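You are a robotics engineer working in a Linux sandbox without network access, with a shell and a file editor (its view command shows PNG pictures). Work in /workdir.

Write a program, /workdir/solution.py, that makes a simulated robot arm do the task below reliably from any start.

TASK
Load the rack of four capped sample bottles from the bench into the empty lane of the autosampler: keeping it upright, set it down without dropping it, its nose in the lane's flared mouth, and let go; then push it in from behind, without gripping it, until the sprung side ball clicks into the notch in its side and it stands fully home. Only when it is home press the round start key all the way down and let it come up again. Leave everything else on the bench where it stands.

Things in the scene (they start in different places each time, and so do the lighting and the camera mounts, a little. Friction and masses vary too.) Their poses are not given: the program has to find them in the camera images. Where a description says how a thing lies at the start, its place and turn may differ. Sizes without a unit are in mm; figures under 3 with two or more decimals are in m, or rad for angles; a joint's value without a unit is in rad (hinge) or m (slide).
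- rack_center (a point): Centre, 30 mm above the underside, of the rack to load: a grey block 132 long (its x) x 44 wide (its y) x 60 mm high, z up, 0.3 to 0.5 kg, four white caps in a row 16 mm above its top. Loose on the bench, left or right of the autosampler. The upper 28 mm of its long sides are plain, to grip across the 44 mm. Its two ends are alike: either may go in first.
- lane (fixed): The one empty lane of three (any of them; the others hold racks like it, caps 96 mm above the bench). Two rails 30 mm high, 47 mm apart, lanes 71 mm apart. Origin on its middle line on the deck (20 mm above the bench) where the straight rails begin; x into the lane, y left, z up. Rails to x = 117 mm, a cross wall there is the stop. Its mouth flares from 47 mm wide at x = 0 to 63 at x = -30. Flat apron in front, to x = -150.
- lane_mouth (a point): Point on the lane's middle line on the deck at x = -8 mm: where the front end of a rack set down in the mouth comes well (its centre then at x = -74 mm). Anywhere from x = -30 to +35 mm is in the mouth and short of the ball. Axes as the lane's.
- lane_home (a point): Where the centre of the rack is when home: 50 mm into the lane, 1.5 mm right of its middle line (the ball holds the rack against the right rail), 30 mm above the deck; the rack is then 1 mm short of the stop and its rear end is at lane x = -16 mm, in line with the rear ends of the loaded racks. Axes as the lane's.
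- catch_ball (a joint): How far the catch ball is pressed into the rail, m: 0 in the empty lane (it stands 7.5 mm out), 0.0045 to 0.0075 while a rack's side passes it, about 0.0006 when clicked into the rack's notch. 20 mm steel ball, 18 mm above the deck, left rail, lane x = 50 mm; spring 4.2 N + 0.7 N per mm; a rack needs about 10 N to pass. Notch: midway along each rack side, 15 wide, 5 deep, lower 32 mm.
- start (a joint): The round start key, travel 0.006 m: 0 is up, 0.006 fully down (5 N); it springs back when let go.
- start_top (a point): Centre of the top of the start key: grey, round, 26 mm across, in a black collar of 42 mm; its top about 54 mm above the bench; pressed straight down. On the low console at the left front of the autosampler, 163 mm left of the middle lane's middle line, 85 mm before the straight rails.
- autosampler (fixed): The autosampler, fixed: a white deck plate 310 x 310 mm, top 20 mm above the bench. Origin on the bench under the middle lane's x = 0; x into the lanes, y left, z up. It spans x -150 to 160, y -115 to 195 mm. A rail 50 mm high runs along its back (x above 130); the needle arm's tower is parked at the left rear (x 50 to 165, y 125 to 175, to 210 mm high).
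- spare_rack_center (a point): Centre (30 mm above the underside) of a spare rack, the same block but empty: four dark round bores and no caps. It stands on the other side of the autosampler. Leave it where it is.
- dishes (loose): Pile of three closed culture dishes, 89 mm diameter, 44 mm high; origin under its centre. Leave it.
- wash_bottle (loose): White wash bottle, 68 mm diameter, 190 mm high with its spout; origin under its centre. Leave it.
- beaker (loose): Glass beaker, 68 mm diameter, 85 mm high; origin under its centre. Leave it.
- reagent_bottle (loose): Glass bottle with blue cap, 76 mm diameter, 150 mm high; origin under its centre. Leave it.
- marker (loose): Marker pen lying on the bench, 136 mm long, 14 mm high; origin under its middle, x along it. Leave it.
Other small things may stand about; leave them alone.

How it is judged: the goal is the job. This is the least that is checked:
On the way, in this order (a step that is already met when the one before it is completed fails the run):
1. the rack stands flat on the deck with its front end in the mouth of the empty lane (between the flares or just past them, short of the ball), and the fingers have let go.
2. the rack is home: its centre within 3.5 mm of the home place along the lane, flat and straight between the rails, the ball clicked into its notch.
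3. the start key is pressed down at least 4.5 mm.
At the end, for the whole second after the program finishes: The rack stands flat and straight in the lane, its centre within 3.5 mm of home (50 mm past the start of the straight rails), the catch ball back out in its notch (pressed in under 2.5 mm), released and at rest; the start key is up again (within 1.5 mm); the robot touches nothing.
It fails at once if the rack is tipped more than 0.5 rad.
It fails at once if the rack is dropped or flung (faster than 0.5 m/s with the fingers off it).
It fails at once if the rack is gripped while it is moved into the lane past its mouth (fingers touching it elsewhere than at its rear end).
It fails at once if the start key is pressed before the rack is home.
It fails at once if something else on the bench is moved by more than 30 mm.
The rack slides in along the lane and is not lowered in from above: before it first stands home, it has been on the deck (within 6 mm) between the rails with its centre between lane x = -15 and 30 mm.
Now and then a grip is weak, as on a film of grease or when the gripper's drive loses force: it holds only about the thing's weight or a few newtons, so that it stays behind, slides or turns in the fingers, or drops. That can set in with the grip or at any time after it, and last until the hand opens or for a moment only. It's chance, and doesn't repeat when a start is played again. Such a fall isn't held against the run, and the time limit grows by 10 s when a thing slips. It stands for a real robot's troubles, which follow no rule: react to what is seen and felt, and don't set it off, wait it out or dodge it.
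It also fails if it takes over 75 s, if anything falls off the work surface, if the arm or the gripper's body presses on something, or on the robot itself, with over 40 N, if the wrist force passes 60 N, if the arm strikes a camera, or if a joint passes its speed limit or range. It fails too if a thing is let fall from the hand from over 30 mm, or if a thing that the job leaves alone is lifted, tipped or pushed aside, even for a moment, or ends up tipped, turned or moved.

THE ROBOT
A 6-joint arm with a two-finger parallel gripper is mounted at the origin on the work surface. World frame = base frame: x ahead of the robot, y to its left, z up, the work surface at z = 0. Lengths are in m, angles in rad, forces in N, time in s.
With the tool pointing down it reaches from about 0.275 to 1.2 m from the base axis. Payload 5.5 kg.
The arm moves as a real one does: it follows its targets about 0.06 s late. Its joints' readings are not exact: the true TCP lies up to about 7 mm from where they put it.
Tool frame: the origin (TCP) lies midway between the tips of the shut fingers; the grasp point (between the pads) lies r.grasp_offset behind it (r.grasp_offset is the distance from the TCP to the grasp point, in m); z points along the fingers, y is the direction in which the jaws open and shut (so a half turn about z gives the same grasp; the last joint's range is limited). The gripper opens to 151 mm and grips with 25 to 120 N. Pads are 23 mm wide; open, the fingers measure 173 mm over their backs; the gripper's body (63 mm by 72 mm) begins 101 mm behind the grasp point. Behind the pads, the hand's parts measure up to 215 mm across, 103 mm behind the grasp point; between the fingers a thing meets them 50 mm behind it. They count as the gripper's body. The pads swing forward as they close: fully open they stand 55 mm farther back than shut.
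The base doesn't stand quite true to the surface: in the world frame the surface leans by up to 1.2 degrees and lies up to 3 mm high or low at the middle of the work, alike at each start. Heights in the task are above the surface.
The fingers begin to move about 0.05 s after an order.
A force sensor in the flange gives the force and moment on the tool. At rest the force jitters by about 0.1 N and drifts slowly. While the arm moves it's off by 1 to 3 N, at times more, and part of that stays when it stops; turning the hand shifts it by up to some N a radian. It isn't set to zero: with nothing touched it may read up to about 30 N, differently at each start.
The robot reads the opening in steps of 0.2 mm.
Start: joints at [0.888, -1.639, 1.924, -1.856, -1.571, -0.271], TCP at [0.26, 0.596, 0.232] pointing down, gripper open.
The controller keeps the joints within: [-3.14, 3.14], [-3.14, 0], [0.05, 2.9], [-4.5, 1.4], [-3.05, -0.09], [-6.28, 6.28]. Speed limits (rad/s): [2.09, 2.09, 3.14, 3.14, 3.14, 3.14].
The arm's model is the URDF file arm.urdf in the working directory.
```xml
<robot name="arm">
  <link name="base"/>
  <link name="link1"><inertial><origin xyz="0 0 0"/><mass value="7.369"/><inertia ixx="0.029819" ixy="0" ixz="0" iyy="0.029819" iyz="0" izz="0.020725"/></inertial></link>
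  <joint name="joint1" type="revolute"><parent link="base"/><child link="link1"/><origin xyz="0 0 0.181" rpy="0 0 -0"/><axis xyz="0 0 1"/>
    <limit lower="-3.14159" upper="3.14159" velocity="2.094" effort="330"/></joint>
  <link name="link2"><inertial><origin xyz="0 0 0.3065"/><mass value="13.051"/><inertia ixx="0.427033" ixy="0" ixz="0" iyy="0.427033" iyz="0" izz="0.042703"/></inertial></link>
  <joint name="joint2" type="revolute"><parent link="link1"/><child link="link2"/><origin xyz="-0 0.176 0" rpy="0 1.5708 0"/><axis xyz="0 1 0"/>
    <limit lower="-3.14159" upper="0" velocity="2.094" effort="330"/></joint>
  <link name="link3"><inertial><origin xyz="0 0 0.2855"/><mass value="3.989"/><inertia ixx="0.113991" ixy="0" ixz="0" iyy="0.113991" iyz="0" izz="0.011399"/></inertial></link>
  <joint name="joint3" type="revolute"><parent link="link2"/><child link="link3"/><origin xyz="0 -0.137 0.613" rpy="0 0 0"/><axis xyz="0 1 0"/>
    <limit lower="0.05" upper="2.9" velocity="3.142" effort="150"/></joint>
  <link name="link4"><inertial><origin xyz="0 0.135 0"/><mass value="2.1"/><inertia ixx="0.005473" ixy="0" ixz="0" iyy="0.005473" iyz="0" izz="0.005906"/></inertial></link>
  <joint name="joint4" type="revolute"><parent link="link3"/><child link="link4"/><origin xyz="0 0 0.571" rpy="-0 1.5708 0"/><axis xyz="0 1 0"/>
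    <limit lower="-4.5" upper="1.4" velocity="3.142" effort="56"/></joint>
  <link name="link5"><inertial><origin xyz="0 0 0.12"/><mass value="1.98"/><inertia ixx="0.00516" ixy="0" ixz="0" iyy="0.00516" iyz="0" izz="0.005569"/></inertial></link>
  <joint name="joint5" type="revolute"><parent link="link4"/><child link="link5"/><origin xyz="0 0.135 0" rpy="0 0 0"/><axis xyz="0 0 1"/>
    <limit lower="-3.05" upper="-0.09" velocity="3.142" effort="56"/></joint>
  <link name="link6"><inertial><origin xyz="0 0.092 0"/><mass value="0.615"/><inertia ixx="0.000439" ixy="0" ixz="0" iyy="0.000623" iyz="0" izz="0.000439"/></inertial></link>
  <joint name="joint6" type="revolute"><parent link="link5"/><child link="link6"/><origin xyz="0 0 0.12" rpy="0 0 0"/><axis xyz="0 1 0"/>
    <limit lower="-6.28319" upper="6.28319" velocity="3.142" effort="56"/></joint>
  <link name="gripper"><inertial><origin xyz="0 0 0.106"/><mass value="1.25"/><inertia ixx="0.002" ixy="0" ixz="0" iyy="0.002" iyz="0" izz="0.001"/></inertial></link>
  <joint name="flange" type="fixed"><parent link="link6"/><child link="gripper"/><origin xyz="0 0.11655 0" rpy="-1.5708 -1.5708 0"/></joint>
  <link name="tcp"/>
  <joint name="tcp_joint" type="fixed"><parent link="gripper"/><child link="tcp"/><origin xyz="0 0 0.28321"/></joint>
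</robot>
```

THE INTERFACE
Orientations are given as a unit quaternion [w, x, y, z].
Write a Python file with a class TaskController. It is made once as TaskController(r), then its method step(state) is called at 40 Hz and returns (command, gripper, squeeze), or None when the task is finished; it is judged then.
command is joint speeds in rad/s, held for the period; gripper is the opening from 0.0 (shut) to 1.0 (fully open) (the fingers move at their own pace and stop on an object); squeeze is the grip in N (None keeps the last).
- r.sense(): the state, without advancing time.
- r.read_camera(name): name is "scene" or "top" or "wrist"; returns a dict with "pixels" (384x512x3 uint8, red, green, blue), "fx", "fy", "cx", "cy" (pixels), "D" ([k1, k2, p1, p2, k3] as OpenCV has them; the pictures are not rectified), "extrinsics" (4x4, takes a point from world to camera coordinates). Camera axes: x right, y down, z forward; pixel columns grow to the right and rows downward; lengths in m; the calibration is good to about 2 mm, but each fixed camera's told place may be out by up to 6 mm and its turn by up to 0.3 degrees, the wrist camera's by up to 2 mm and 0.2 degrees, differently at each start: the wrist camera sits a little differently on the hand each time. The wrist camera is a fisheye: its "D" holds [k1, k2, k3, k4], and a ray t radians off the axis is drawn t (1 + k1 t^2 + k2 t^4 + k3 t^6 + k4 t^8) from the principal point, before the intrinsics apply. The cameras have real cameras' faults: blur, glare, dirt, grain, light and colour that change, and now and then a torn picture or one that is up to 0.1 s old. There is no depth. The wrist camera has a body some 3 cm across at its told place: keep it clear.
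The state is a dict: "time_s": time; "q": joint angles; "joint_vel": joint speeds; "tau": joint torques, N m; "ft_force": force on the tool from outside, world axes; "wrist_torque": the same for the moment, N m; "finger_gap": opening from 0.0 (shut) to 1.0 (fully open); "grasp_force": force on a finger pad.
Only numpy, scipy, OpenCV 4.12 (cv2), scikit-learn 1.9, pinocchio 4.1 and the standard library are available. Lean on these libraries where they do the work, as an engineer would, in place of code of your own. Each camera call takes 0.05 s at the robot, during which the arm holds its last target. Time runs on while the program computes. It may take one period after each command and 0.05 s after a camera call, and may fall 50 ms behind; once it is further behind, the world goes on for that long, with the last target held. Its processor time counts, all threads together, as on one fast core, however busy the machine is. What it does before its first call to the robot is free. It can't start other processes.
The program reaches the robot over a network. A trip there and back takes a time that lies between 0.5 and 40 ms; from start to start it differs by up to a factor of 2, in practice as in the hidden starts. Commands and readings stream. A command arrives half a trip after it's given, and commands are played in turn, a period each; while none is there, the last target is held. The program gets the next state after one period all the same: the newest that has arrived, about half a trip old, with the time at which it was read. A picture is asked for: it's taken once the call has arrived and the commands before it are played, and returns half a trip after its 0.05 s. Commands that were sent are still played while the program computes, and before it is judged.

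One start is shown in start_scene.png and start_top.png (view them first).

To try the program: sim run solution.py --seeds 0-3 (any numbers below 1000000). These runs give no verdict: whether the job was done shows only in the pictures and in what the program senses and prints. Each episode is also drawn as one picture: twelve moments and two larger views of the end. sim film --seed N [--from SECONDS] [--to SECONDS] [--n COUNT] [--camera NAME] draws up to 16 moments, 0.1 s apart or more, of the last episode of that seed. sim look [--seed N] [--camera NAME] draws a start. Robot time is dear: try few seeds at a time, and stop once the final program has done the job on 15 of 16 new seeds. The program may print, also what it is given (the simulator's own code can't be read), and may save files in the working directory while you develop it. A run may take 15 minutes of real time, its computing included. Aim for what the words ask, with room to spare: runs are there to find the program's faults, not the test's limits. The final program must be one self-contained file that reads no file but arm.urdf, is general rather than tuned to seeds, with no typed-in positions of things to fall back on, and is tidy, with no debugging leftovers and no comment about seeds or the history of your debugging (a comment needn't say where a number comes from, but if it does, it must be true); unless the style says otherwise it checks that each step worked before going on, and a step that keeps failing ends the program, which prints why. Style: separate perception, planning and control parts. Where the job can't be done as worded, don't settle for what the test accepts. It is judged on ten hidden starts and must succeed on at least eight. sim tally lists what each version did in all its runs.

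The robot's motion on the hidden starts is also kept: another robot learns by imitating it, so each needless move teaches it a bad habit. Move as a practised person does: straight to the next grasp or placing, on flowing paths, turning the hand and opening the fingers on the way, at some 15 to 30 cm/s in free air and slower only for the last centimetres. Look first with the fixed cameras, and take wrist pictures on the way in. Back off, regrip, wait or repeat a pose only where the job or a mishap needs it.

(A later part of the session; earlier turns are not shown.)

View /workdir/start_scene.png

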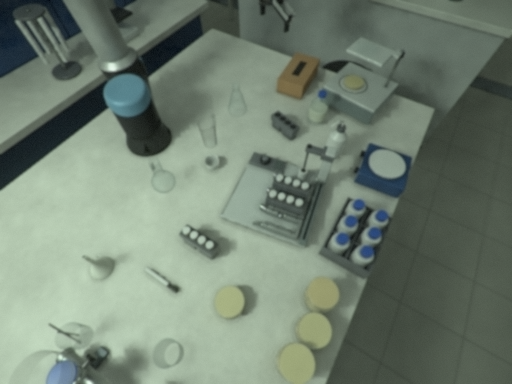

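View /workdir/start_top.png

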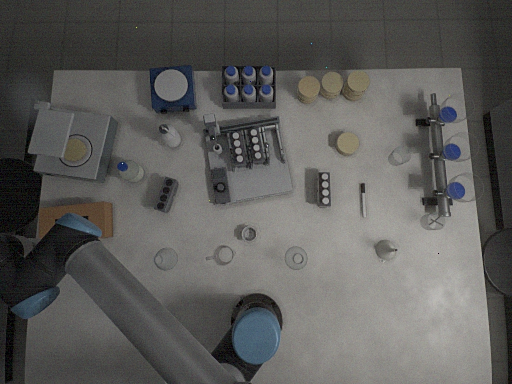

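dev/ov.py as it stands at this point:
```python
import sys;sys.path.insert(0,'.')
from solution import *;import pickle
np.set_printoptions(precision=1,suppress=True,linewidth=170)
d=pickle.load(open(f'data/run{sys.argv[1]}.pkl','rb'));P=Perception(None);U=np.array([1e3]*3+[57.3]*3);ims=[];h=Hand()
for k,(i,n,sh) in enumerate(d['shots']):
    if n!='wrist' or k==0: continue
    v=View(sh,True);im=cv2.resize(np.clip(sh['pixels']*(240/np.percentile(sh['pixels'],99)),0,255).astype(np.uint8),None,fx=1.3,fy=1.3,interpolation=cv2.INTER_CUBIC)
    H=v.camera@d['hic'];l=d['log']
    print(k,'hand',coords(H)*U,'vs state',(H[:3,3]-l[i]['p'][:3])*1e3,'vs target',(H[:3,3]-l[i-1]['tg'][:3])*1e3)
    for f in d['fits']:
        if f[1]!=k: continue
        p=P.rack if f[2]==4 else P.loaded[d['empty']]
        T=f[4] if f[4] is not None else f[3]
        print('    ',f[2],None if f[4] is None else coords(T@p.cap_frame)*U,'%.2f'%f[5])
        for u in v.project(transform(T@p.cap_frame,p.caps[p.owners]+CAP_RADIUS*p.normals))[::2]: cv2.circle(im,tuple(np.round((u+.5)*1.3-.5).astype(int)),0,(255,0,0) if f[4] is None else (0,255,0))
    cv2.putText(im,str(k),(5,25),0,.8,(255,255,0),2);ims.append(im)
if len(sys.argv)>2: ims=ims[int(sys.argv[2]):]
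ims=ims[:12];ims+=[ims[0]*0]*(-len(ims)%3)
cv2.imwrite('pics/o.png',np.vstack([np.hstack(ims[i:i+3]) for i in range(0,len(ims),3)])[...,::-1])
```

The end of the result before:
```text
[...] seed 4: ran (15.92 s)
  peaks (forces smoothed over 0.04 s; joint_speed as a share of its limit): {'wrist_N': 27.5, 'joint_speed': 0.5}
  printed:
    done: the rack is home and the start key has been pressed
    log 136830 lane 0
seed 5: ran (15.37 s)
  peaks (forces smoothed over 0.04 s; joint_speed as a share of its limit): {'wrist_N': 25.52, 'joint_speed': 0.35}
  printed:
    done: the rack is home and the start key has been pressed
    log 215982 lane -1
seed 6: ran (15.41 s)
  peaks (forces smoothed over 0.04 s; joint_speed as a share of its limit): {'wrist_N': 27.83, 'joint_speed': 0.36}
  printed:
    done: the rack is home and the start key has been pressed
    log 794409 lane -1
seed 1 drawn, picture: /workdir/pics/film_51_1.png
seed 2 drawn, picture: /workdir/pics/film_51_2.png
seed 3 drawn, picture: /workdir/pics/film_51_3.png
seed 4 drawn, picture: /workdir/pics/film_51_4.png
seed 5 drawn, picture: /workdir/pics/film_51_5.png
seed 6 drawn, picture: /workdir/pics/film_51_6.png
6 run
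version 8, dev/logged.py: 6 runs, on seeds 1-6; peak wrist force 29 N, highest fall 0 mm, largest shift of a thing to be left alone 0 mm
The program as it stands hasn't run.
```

```bash
cd /workdir; for n in 561565 136830 215982 794409 886788; do echo == $n; python3 dev/an.py $n; done
```

View /workdir/pics/plot.png

View /workdir/pics/film_51_3.png

```text
== 561565
0 0.00 reach/finish/wait [-203.5  647.7  220.    56.3    0.4    0.9] gap 151.1
136 3.56 reach/aim_at_rack/sight/wait [-245.4 -204.4  194.3  -19.2   24.4   -0.2] gap 60.1
      fit 3 4 [-241.  -222.   -18.7  -19.3    0.7   -0.1] [  97.   -14.6 -189.9   -0.1  -23.7    0.1] 0.95 0.032
143 3.78 load/grasp/finish/wait [-246.1 -208.   163.1  -19.4   24.9   -0.2] gap 60.1
      fit 4 4 [-240.9 -221.9  -17.8  -19.2    0.9   -0.1] [  84.9  -10.9 -160.2    0.1  -24.     0. ] 0.89 0.036
184 4.86 load/grasp/until [-249.1 -218.8   18.9  -19.3   26.7   -0.1] gap 60.1
191 5.03 load/grasp [-249.  -219.1   16.4  -19.3   26.7   -0.1] gap 42.9
194 5.11 load/lift/wait [-248.9 -219.3   16.6  -19.3   26.7   -0.2] gap 42.9
207 5.43 load/carry/finish/wait [-249.  -218.5   31.8  -19.3   26.7   -0.1] gap 42.9
      fit 5 4 [-245.  -219.2   -2.6  -18.9    1.2   -0.1] [ 19.6   0.7 -30.    0.4 -25.5  -0.2] 1.00 0.032
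268 7.02 load/set_down/sight/wait [-89.   -1.3  83.6   0.3  26.5   0.3] gap 42.9
      fit 6 4 [-89.5  -0.2  45.7   0.5   1.5   0.2] [ 16.4   0.9 -34.1   0.3 -24.9  -0.2] 1.00 0.032
      fit 6 8 [  0.7   0.3 -19.7  -0.1   0.5  -0. ] None 0.79 0.048
275 7.24 load/set_down/finish/wait [-79.   -1.1  80.3   0.2  26.3   0.2] gap 42.9
      fit 7 4 [-81.5  -0.1  41.5   0.4   1.8   0.1] [ 14.9   0.9 -36.    0.4 -24.4  -0.2] 1.00 0.044
      fit 7 8 [  0.6   0.3 -19.3  -0.2   0.2   0. ] None 1.00 0.064
292 7.72 load/set_down/land/feel/until [-72.4  -0.4  53.3  -0.4  24.9   0.1] gap 42.9
322 8.47 load/set_down/land/release/until [-72.   -0.4  36.6  -0.5  24.7   0.1] gap 42.9
327 8.59 load/get_behind/finish/wait [-72.   -0.5  36.6  -0.5  24.7   0.1] gap 53.1
363 9.49 push_home/until [-159.6    0.1   36.7   -0.2   -6.4    0.1] gap 60.1
      fit 8 4 [-63.7   1.4  -1.6  -0.4   1.    0. ] [ 91.    1.6 -48.9  -0.2   7.4  -0. ] 0.85 0.032
444 11.57 push_home/feel/until [-35.1  -0.7  17.   -0.2  -8.3   0. ] gap 0.0
468 12.18 push_home/back_off [-26.2  -0.5  16.7  -0.2  -8.3   0. ] gap 0.0
476 12.38 press_key/finish/wait [-28.9  -0.5  16.9  -0.2  -8.4   0. ] gap 0.0
      fit 9 8 [ -0.   0. -20.   0.  -0.   0.] None 0.98 0.040
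      fit 9 4 [49.4 -1.4 -1.4  0.1  0.7  0. ] [ 74.8  -0.7 -29.5   0.3   9.1  -0. ] 0.98 0.032
536 13.93 press_key/feel/until [-85.  163.   43.7   0.   -0.   -0. ] gap 0.0
567 14.70 press_key/back_off [-85.  162.9  28.2  -0.   -0.   -0. ] gap 0.0
575 14.90 press_key/finish/wait [-85.1 163.   30.8  -0.    0.   -0. ] gap 0.0
596 15.43  [-84.7 162.9  78.1   0.   -0.   -0. ] gap 0.0
== 136830
0 0.00 reach/finish/wait [-443.7  567.7  220.4   76.1    0.4    0.8] gap 151.1
136 3.56 reach/aim_at_rack/sight/wait [-164.2 -236.3  172.8   17.4   12.9    0.1] gap 60.1
      fit 3 4 [-156.9 -240.   -20.3   17.5    0.6    0.1] [  48.9   -6.1 -186.9    0.1  -12.3    0. ] 0.95 0.036
143 3.78 load/grasp/finish/wait [-162.1 -239.   139.6   17.4   13.     0.1] gap 60.1
      fit 4 4 [-157.  -239.9  -19.2   17.8    0.6    0.1] [  40.2   -2.7 -153.7    0.5  -12.4   -0.1] 0.97 0.040
178 4.72 load/grasp/until [-161.3 -241.1   15.8   17.8   13.2    0.2] gap 60.1
185 4.89 load/grasp [-161.1 -241.2   13.3   17.8   13.2    0.2] gap 42.9
188 4.97 load/lift/wait [-160.9 -241.4   13.5   17.8   13.2    0.1] gap 42.9
201 5.29 load/carry/finish/wait [-161.4 -240.8   28.7   17.9   13.2    0.2] gap 42.9
      fit 5 4 [-155.9 -239.7   -2.8   17.8   -0.1    0.2] [ 12.6  -0.7 -29.4  -0.  -13.3   0. ] 1.00 0.036
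261 6.84 load/set_down/sight/wait [-88.5  -0.   78.2   0.2  14.3  -0.1] gap 42.9
      fit 6 4 [-84.3  -0.8  46.1   0.2   1.2  -0.1] [ 12.   -0.7 -30.    0.  -13.1  -0. ] 1.00 0.028
      fit 6 8 [  1.    2.2 -21.9  -0.    0.4   1.6] None 0.93 0.044
268 7.07 load/set_down/finish/wait [-79.2  -0.   74.6   0.2  14.1   0.2] gap 42.9
      fit 7 4 [-74.9  -0.6  42.5   0.1   1.    0.2] [ 12.   -0.7 -30.   -0.  -13.1   0. ] 1.00 0.036
      fit 7 8 [ -0.4   0.4 -20.3  -0.    0.2   0.1] None 1.00 0.057
285 7.55 load/set_down/land/feel/until [-78.7   0.9  45.3   0.1  13.4   0.6] gap 42.9
303 8.00 load/set_down/land/release/until [-79.3   1.1  32.2   0.   13.4   0.1] gap 42.9
308 8.12 load/get_behind/finish/wait [-79.1   1.   32.3   0.   13.3   0.1] gap 53.3
335 8.80 push_home/until [-158.6    1.4   32.2   -0.    -6.4    0.1] gap 60.1
      fit 8 4 [-73.4   1.   -3.2  -0.1  -0.4   0.1] [ 80.7  -0.4 -44.7  -0.    6.   -0. ] 0.87 0.036
416 10.88 push_home/feel/until [-36.1  -0.6  15.9  -0.1  -8.3   0.1] gap 0.0
438 11.43 push_home/back_off [-27.8  -0.4  15.6  -0.1  -8.3   0.1] gap 0.0
446 11.62 press_key/finish/wait [-30.3  -0.5  15.9  -0.1  -8.4   0.1] gap 0.0
      fit 9 8 [ -0.  -0. -20.   0.   0.   0.] None 0.99 0.040
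      fit 9 4 [50.8 -1.4 -1.7  0.  -0.5 -0. ] [ 77.8  -0.9 -29.2   0.1   7.8  -0.1] 1.00 0.032
506 13.18 press_key/feel/until [-85.  163.   43.7   0.   -0.    0. ] gap 0.0
535 13.90 press_key/back_off [-84.9 163.   29.1   0.   -0.   -0. ] gap 0.0
543 14.10 press_key/finish/wait [-85.  163.   31.7   0.    0.   -0. ] gap 0.0
564 14.62  [-84.7 163.   78.9   0.   -0.    0. ] gap 0.0
== 215982
0 0.00 reach/finish/wait [-387.9  651.7  222.4   71.6    0.4    1.1] gap 151.1
68 1.86 reach/aim_at_rack/sight/wait [-199.7  505.2  151.5    9.     1.1    0.1] gap 60.1
      fit 3 4 [-197.4  504.6  -21.5    7.2    0.7    0.1] [   5.6   -1.2 -173.    -1.8   -0.4    0. ] 0.97 0.040
75 2.08 load/grasp/finish/wait [-198.5  505.4  118.2    8.5    1.     0.1] gap 60.1
      fit 4 4 [-198.2  504.4  -21.9    7.1    1.     0.1] [   2.5   -1.2 -140.    -1.4   -0.    -0. ] 0.97 0.040
105 2.89 load/grasp/until [-197.9  504.3   12.4    7.1    1.     0. ] gap 60.1
112 3.07 load/grasp [-197.6  504.5   10.1    7.1    1.     0.1] gap 42.9
115 3.14 load/lift/wait [-197.4  504.6   10.3    7.1    0.9    0.1] gap 42.8
128 3.47 load/carry/finish/wait [-198.   504.    25.2    7.1    1.1    0. ] gap 42.8
      fit 5 4 [-198.1  502.9   -6.9    7.     0.9    0. ] [  0.4  -1.  -32.1  -0.1  -0.1  -0. ] 0.98 0.048
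232 6.12 load/set_down/sight/wait [-80.9   3.7  76.1   0.5   1.3  -0.1] gap 42.8
      fit 6 4 [-81.3   2.6  44.    0.4   1.1  -0.1] [  0.3  -1.1 -32.1  -0.1  -0.2  -0. ] 0.95 0.032
      fit 6 8 [  2.   68.2 -18.5   0.   -0.3  -0.8] None 0.98 0.040
239 6.34 load/set_down/finish/wait [-72.1   2.5  73.    0.4   0.9  -0.3] gap 42.8
      fit 7 4 [-71.7   1.3  41.4   0.3   0.5  -0.3] [  0.9  -1.  -31.7  -0.1  -0.4  -0. ] 0.98 0.028
      fit 7 8 [  0.   69.4 -18.8  -0.    0.3  -0.4] None 1.00 0.040
256 6.82 load/set_down/land/feel/until [-74.2  -0.1  47.4   0.1   0.5  -0.5] gap 42.8
275 7.29 load/set_down/land/release/until [-74.8  -0.   33.5   0.1   0.8  -0.4] gap 42.8
280 7.42 load/get_behind/finish/wait [-74.5  -0.2  33.6   0.1   0.7  -0.4] gap 53.1
308 8.12 push_home/until [-157.9   -0.    33.9    0.1   -7.5   -0.4] gap 60.1
      fit 8 4 [-74.2  -1.5  -2.7  -0.    0.3  -0.4] [ 78.9  -1.2 -47.5  -0.    7.9  -0. ] 0.82 0.048
389 10.20 push_home/feel/until [-35.6  -2.2  17.9   0.1  -8.3  -0.4] gap -0.0
406 10.62 push_home/back_off [-28.8  -2.1  17.7   0.1  -8.2  -0.4] gap 0.0
414 10.82 press_key/finish/wait [-31.5  -2.2  17.9   0.1  -8.3  -0.4] gap 0.0
      fit 9 8 [ -0.  71. -20.   0.   0.   0.] None 1.00 0.060
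      fit 9 4 [50.5 -1.9  0.2 -0.1 -0.4  0. ] [ 78.6   0.4 -29.4  -0.1   7.9   0.4] 1.00 0.048
486 12.68 press_key/feel/until [-85.  234.   43.7   0.   -0.   -0. ] gap 0.0
513 13.35 press_key/back_off [-85.  233.9  29.8  -0.   -0.   -0. ] gap 0.0
521 13.55 press_key/finish/wait [-85.1 234.   32.4  -0.    0.   -0. ] gap 0.0
542 14.07  [-84.7 234.   79.7   0.   -0.    0. ] gap 0.0
== 794409
0 0.00 reach/finish/wait [-350.4  700.2  213.1   69.5    0.9    0.7] gap 151.1
66 1.81 reach/aim_at_rack/sight/wait [-107.4  477.6  143.8    8.6    1.    -0.4] gap 60.1
      fit 3 4 [-102.7  477.   -23.9    7.9    0.6   -0.4] [   7.6   -0.1 -167.6   -0.7   -0.4   -0. ] 0.91 0.040
73 2.04 load/grasp/finish/wait [-105.2  477.9  111.8    8.3    0.9   -0.4] gap 60.1
      fit 4 4 [-101.8  477.   -20.4    7.9    0.4   -0.4] [   5.3   -0.4 -132.1   -0.4   -0.4   -0. ] 0.89 0.036
102 2.82 load/grasp/until [-101.9  477.2   14.     7.9    0.5   -0.4] gap 60.1
109 2.99 load/grasp [-101.6  477.3   11.6    7.9    0.4   -0.4] gap 42.6
112 3.07 load/lift/wait [-101.3  477.4   11.8    7.9    0.4   -0.4] gap 42.4
125 3.39 load/carry/finish/wait [-102.   477.1   26.9    7.9    0.5   -0.5] gap 42.4
      fit 5 4 [-102.1  475.6   -7.9    8.     0.2   -0.5] [ -0.   -1.2 -34.8   0.   -0.3  -0. ] 0.86 0.032
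223 5.89 load/set_down/sight/wait [-73.2   3.7  86.3   0.5   1.3  -0.6] gap 42.4
      fit 6 4 [-74.2   2.2  50.7   0.5   1.   -0.5] [ -0.2  -1.1 -35.5  -0.   -0.3   0. ] 0.95 0.028
      fit 6 8 [  1.6  69.2 -18.4   0.2   0.6  -0.1] None 0.95 0.044
230 6.12 load/set_down/finish/wait [-65.2   3.2  83.    0.5   1.2  -0.5] gap 42.4
      fit 7 4 [-65.1   1.9  48.3   0.4   0.4  -0.5] [  0.8  -1.1 -34.7  -0.1  -0.8   0. ] 0.97 0.032
      fit 7 8 [  0.3  70.3 -19.4   0.    0.4  -0.1] None 0.98 0.048
248 6.62 load/set_down/land/feel/until [-73.1   0.3  49.2   0.2   1.1  -0.1] gap 42.4
255 6.80 load/set_down/land/release/until [-74.    0.7  39.6   0.2   1.2  -0.1] gap 42.4
260 6.92 load/get_behind/finish/wait [-73.6   0.4  39.5   0.2   1.1  -0.1] gap 52.8
288 7.62 load/stands_in_mouth/wait [-157.4    0.8   39.9    0.1   -7.4   -0.1] gap 60.1
      fit 8 4 [-80.6   0.1   2.8  -0.    4.7  -0.1] [ 71.3  -0.7 -46.7  -0.1  12.1  -0. ] 0.79 0.032
292 7.78 push_home/until [-163.6    0.4   40.2    0.    -7.8   -0.6] gap 60.1
      fit 9 4 [-76.   -0.1   0.7   0.1   1.1  -0.1] [ 81.6  -0.  -51.    0.2   8.8   0.5] 1.00 0.044
373 9.86 push_home/feel/until [-35.3  -1.5  17.    0.1  -8.2  -0.1] gap 0.0
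395 10.41 push_home/back_off [-27.1  -1.4  16.8   0.   -8.2  -0.1] gap 0.0
403 10.61 press_key/finish/wait [-29.7  -1.4  17.    0.1  -8.2  -0.1] gap 0.0
      fit 10 8 [ -0.  71. -20.   0.  -0.   0.] None 1.00 0.068
      fit 10 4 [49.1 -1.8  1.3 -0.   0.9  0. ] [ 75.7  -0.4 -26.8  -0.1   9.2   0.1] 1.00 0.040
475 12.46 press_key/feel/until [-85.  234.1  43.7   0.   -0.    0. ] gap 0.0
512 13.38 press_key/back_off [-84.9 233.9  25.9  -0.   -0.   -0. ] gap 0.0
520 13.58 press_key/finish/wait [-85.  233.9  28.4  -0.    0.   -0. ] gap 0.0
541 14.11  [-84.7 234.   75.6   0.   -0.   -0. ] gap 0.0
== 886788
0 0.00 reach/finish/wait [-270.2  589.6  222.5   64.7    0.1    1.1] gap 151.1
138 3.61 reach/aim_at_rack/sight/wait [-151.6 -266.1  195.5  -22.4   27.3   -0.1] gap 60.1
      fit 3 4 [-149.  -268.2  -20.   -22.3    0.8   -0. ] [ 101.8   -0.7 -189.9    0.1  -26.5    0. ] 0.92 0.048
145 3.83 load/grasp/finish/wait [-153.8 -266.3  163.8  -22.4   27.6   -0. ] gap 60.1
      fit 4 4 [-149.9 -267.8  -20.4  -21.9    0.9   -0. ] [  90.9    0.3 -167.7    0.6  -26.6   -0.2] 0.92 0.032
186 4.91 load/grasp/until [-158.3 -264.3   16.4  -21.9   27.3    0. ] gap 60.1
193 5.08 load/grasp [-158.1 -264.5   13.9  -21.9   27.3   -0. ] gap 42.9
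196 5.16 load/lift/wait [-158.  -264.7   14.   -21.9   27.3   -0. ] gap 42.9
209 5.48 load/carry/finish/wait [-158.2 -264.2   29.4  -21.9   27.3    0. ] gap 42.9
      fit 5 4 [-153.7 -266.8   -5.3  -22.1    0.6    0. ] [ 21.1  -0.8 -29.5  -0.3 -26.7   0.1] 0.96 0.032
273 7.14 load/set_down/sight/wait [-89.    2.3  83.8   0.6  27.7   0.5] gap 42.9
      fit 6 4 [-83.2   1.8  48.3   0.2   1.    0.4] [ 21.6  -0.8 -28.7  -0.2 -26.8   0.1] 0.96 0.035
      fit 6 8 None None 0.66 0.080
      fit 7 4 [-75.    1.6  46.    0.3   1.    0.4] [ 21.3  -0.9 -29.2   0.  -26.8  -0. ] 1.00 0.036
      fit 7 8 [ -0.4 -69.8 -20.   -0.3   0.6   0.5] None 0.99 0.048
287 7.59 load/set_down/finish/wait [-79.9   2.1  80.    0.4  27.6   0.5] gap 42.9
      fit 8 4 [-74.2   1.5  44.3   0.2   1.    0.4] [ 21.4  -0.9 -28.8  -0.  -26.7  -0. ] 1.00 0.028
      fit 8 8 [ -0.7 -70.9 -20.4  -0.2   0.7   0.2] None 0.97 0.040
305 8.10 load/set_down/land/feel/until [-79.9   1.3  49.2  -0.1  27.3   0.3] gap 42.9
331 8.75 load/set_down/land/release/until [-80.3   1.2  33.9  -0.1  27.3   0.2] gap 42.9
336 8.88 load/get_behind/finish/wait [-80.1   1.1  33.9  -0.1  27.3   0.2] gap 53.1
373 9.80 push_home/until [-161.     1.7   34.6   -0.2   -6.     0.2] gap 60.1
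      fit 9 4 [-70.8   1.1  -2.1  -0.2   0.2   0.1] [ 85.9  -0.3 -45.9  -0.    6.2  -0. ] 0.98 0.032
454 11.88 push_home/feel/until [-36.   -0.8  16.2  -0.2  -7.9   0.1] gap 0.0
479 12.50 push_home/back_off [-26.8  -0.6  15.9  -0.2  -7.9   0.1] gap 0.0
487 12.70 press_key/finish/wait [-29.4  -0.7  16.2  -0.2  -7.9   0.2] gap 0.0
      fit 10 8 [  0. -71. -20.   0.  -0.   0.] None 1.00 0.040
      fit 10 4 [51.4 -1.5 -0.5 -0.1 -0.2 -0. ] [ 75.7  -0.6 -27.    0.1   7.6  -0.1] 1.00 0.028
535 13.95 press_key/feel/until [-85.   92.   43.7   0.   -0.   -0. ] gap 0.0
567 14.75 press_key/back_off [-84.9  91.9  27.8   0.   -0.   -0. ] gap 0.0
575 14.95 press_key/finish/wait [-85.1  92.   30.4   0.    0.   -0. ] gap 0.0
596 15.47  [-84.7  92.   77.6   0.   -0.   -0. ] gap 0.0
```

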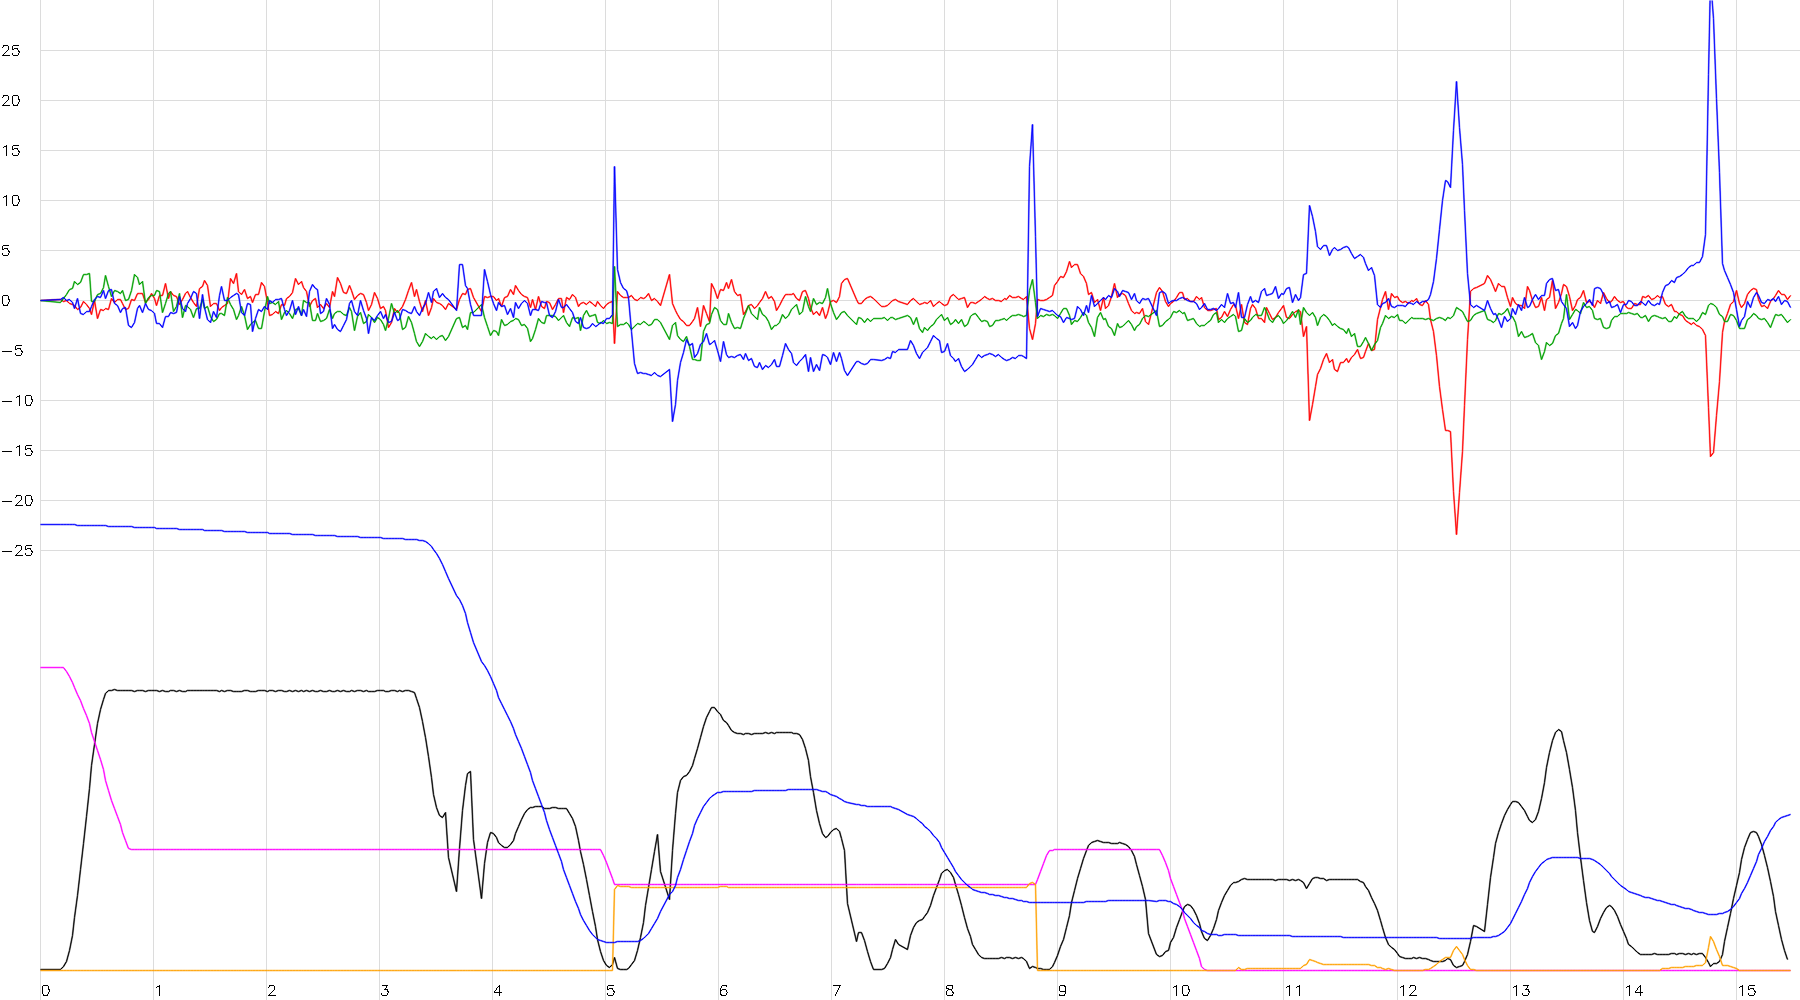

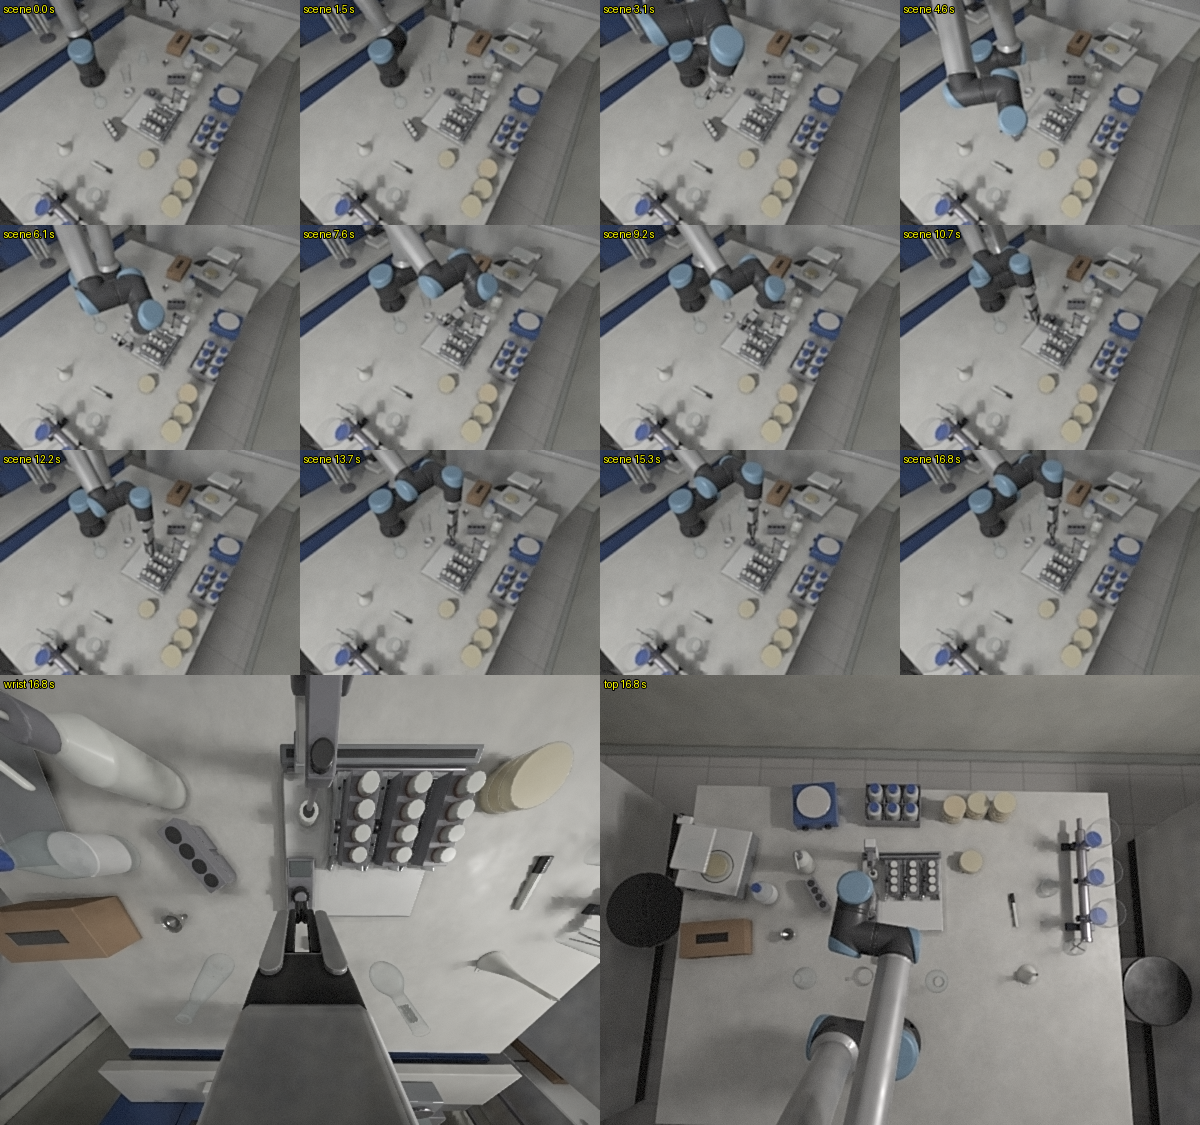

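```bash
cd /workdir; python3 dev/an.py 794409 238 264 | tail -26;  python3 dev/an.py 561565 310 328 | tail -18; python3 dev/ov.py 794409 >/dev/null
```

View /workdir/pics/o.png

```text
238 6.375 [-70.3  -0.   72.5] [-71.3  -0.5  66.7] [ 1.8 -4.4 -2.5] 42.4 42.6 load/set_down/finish/wait
239 6.400 [-70.8  -0.3  70.6] [-71.6  -0.5  64.5] [ 1.4 -4.5 -2.6] 42.4 42.6 load/set_down/finish/wait
240 6.425 [-71.2  -0.4  68.5] [-71.8  -0.4  62.1] [ 2.4 -3.6 -2.1] 42.4 42.6 load/set_down/finish/wait
241 6.450 [-71.5  -0.4  66.4] [-72.   -0.3  59.6] [ 2.1 -5.  -2.8] 42.4 42.6 load/set_down/finish/wait
242 6.475 [-71.8  -0.4  64.1] [-72.2  -0.2  57. ] [ 2.3 -4.1 -2.8] 42.4 42.6 load/set_down/finish/wait
243 6.500 [-72.   -0.3  61.8] [-72.4  -0.1  54.4] [ 2.4 -4.1 -2.7] 42.4 42.6 load/set_down/finish/wait
244 6.525 [-72.2  -0.2  59.3] [-72.7   0.   51.8] [ 2.  -4.5 -3.1] 42.4 42.6 load/set_down/finish/wait
245 6.550 [-72.4  -0.1  56.7] [-72.9   0.1  49.5] [ 2.6 -4.9 -2.4] 42.4 42.6 load/set_down/finish/wait
246 6.575 [-72.6   0.   54.1] [-73.    0.2  47.3] [ 3.2 -4.7 -3.4] 42.4 42.6 load/set_down/finish/wait
247 6.600 [-72.9   0.1  51.6] [-73.2   0.3  45.4] [ 3.  -5.4 -3.8] 42.4 42.6 load/set_down/finish/wait
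248 6.625 [-73.1   0.3  49.2] [-73.3   0.3  43.7] [ 2.2 -5.6 -4.1] 42.4 42.6 load/set_down/land/feel/until
249 6.650 [-73.4   0.4  47. ] [-73.4   0.4  42.4] [ 1.7 -4.4 -4.4] 42.4 42.6 load/set_down/land/feel/until
250 6.675 [-73.6   0.5  45.1] [-73.5   0.4  41.4] [ 2.8 -4.5 -4.1] 42.4 42.6 load/set_down/land/feel/until
251 6.700 [-73.8   0.6  43.4] [-73.6   0.4  40.6] [ 3.  -4.  -4.5] 42.4 42.6 load/set_down/land/feel/until
252 6.725 [-73.9   0.6  42.1] [-73.6   0.4  40. ] [ 3.3 -3.2 -3.8] 42.4 42.6 load/set_down/land/feel/until
253 6.750 [-74.    0.7  41. ] [-73.7   0.5  39.5] [ 2.8 -3.6 -4. ] 42.4 42.6 load/set_down/land/feel/until
254 6.775 [-74.1   0.7  40.2] [-73.7   0.5  39.1] [ 1.4 -3.9 -1.2] 42.4 42.9 load/set_down/land/feel/until
255 6.800 [-74.    0.7  39.6] [-73.7   0.5  39.5] [ 0.6 -3.1  6.2] 42.4 43.6 load/set_down/land/release/until
256 6.825 [-73.8   0.5  39.4] [-73.7   0.5  39.5] [-0.1 -2.8 11. ] 42.4 44.2 load/set_down/land/release/until
257 6.850 [-73.6   0.4  39.4] [-73.7   0.5  39.5] [ 1.  -2.9  7.3] 42.4 43.7 load/set_down/land/release/until
258 6.875 [-73.5   0.4  39.5] [-73.7   0.5  39.5] [ 3.3 -4.3  0.6] 45.1 0.0 load/set_down/land/release/until
259 6.900 [-73.6   0.4  39.5] [-73.7   0.5  39.5] [ 2.6 -4.2  0.5] 48.9 0.0 load/set_down/land/release/until
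260 6.925 [-73.6   0.4  39.5] [-73.7   0.5  39.5] [ 2.7 -4.   0.6] 52.8 0.0 load/get_behind/finish/wait
261 6.950 [-73.7   0.5  39.5] [-73.8   0.5  39.5] [ 2.7 -4.   0.4] 56.8 0.0 load/get_behind/finish/wait
262 6.975 [-73.7   0.4  39.5] [-74.1   0.5  39.5] [ 2.9 -4.   0.4] 59.4 0.0 load/get_behind/finish/wait
263 7.000 [-73.7   0.4  39.5] [-74.7   0.5  39.6] [ 3.  -4.1  0.3] 59.9 0.0 load/get_behind/finish/wait
310 8.167 [-72.1  -0.4  40.1] [-71.9  -0.5  39.4] [-2.7  0.3 -2.7] 42.9 41.4 load/set_down/land/feel/until
311 8.192 [-72.1  -0.4  39.8] [-72.   -0.5  39.1] [-2.8  0.8 -2.9] 42.9 41.4 load/set_down/land/feel/until
312 8.217 [-72.1  -0.4  39.5] [-72.   -0.5  38.8] [-2.7  0.8 -3.4] 42.9 41.4 load/set_down/land/feel/until
313 8.242 [-72.1  -0.4  39.2] [-72.   -0.5  38.5] [-3.2  0.7 -3. ] 42.9 41.4 load/set_down/land/feel/until
314 8.267 [-72.1  -0.4  38.9] [-72.   -0.5  38.2] [-3.4  0.5 -3. ] 42.9 41.4 load/set_down/land/feel/until
315 8.292 [-72.1  -0.4  38.6] [-72.   -0.5  37.9] [-3.5  0.5 -2.3] 42.9 41.4 load/set_down/land/feel/until
316 8.317 [-72.1  -0.4  38.3] [-72.   -0.5  37.6] [-3.4  0.1 -2.8] 42.9 41.4 load/set_down/land/feel/until
317 8.342 [-72.1  -0.4  38. ] [-72.   -0.5  37.3] [-2.9 -0.2 -2.9] 42.9 41.4 load/set_down/land/feel/until
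318 8.367 [-72.2  -0.4  37.7] [-72.   -0.5  37. ] [-3.5  0.1 -2.4] 42.9 41.4 load/set_down/land/feel/until
319 8.392 [-72.2  -0.4  37.4] [-72.   -0.5  36.7] [-3.2  0.1 -2.6] 42.9 41.4 load/set_down/land/feel/until
320 8.417 [-72.2  -0.4  37.1] [-72.   -0.5  36.4] [-2.6  0.5 -0.4] 42.9 41.5 load/set_down/land/feel/until
321 8.442 [-72.1  -0.4  36.9] [-72.   -0.5  36.1] [-2.1  1.   2. ] 42.9 41.9 load/set_down/land/feel/until
322 8.467 [-72.   -0.4  36.6] [-72.   -0.5  36.6] [-1.4  1.6  4.8] 42.9 42.2 load/set_down/land/release/until
323 8.492 [-71.9  -0.4  36.5] [-72.   -0.5  36.6] [-0.3  2.1  6.6] 42.9 42.4 load/set_down/land/release/until
324 8.517 [-71.9  -0.4  36.5] [-72.   -0.5  36.6] [-2.7  1.9  5.9] 42.9 42.4 load/set_down/land/release/until
325 8.542 [-72.   -0.4  36.6] [-72.   -0.5  36.6] [-4.1  0.6  1. ] 45.4 0.0 load/set_down/land/release/until
326 8.567 [-72.   -0.5  36.6] [-72.   -0.5  36.6] [-3.4  0.4  1.4] 49.2 0.0 load/set_down/land/release/until
327 8.592 [-72.   -0.5  36.6] [-72.   -0.5  36.6] [-3.1  0.4  1.4] 53.1 0.0 load/get_behind/finish/wait
```

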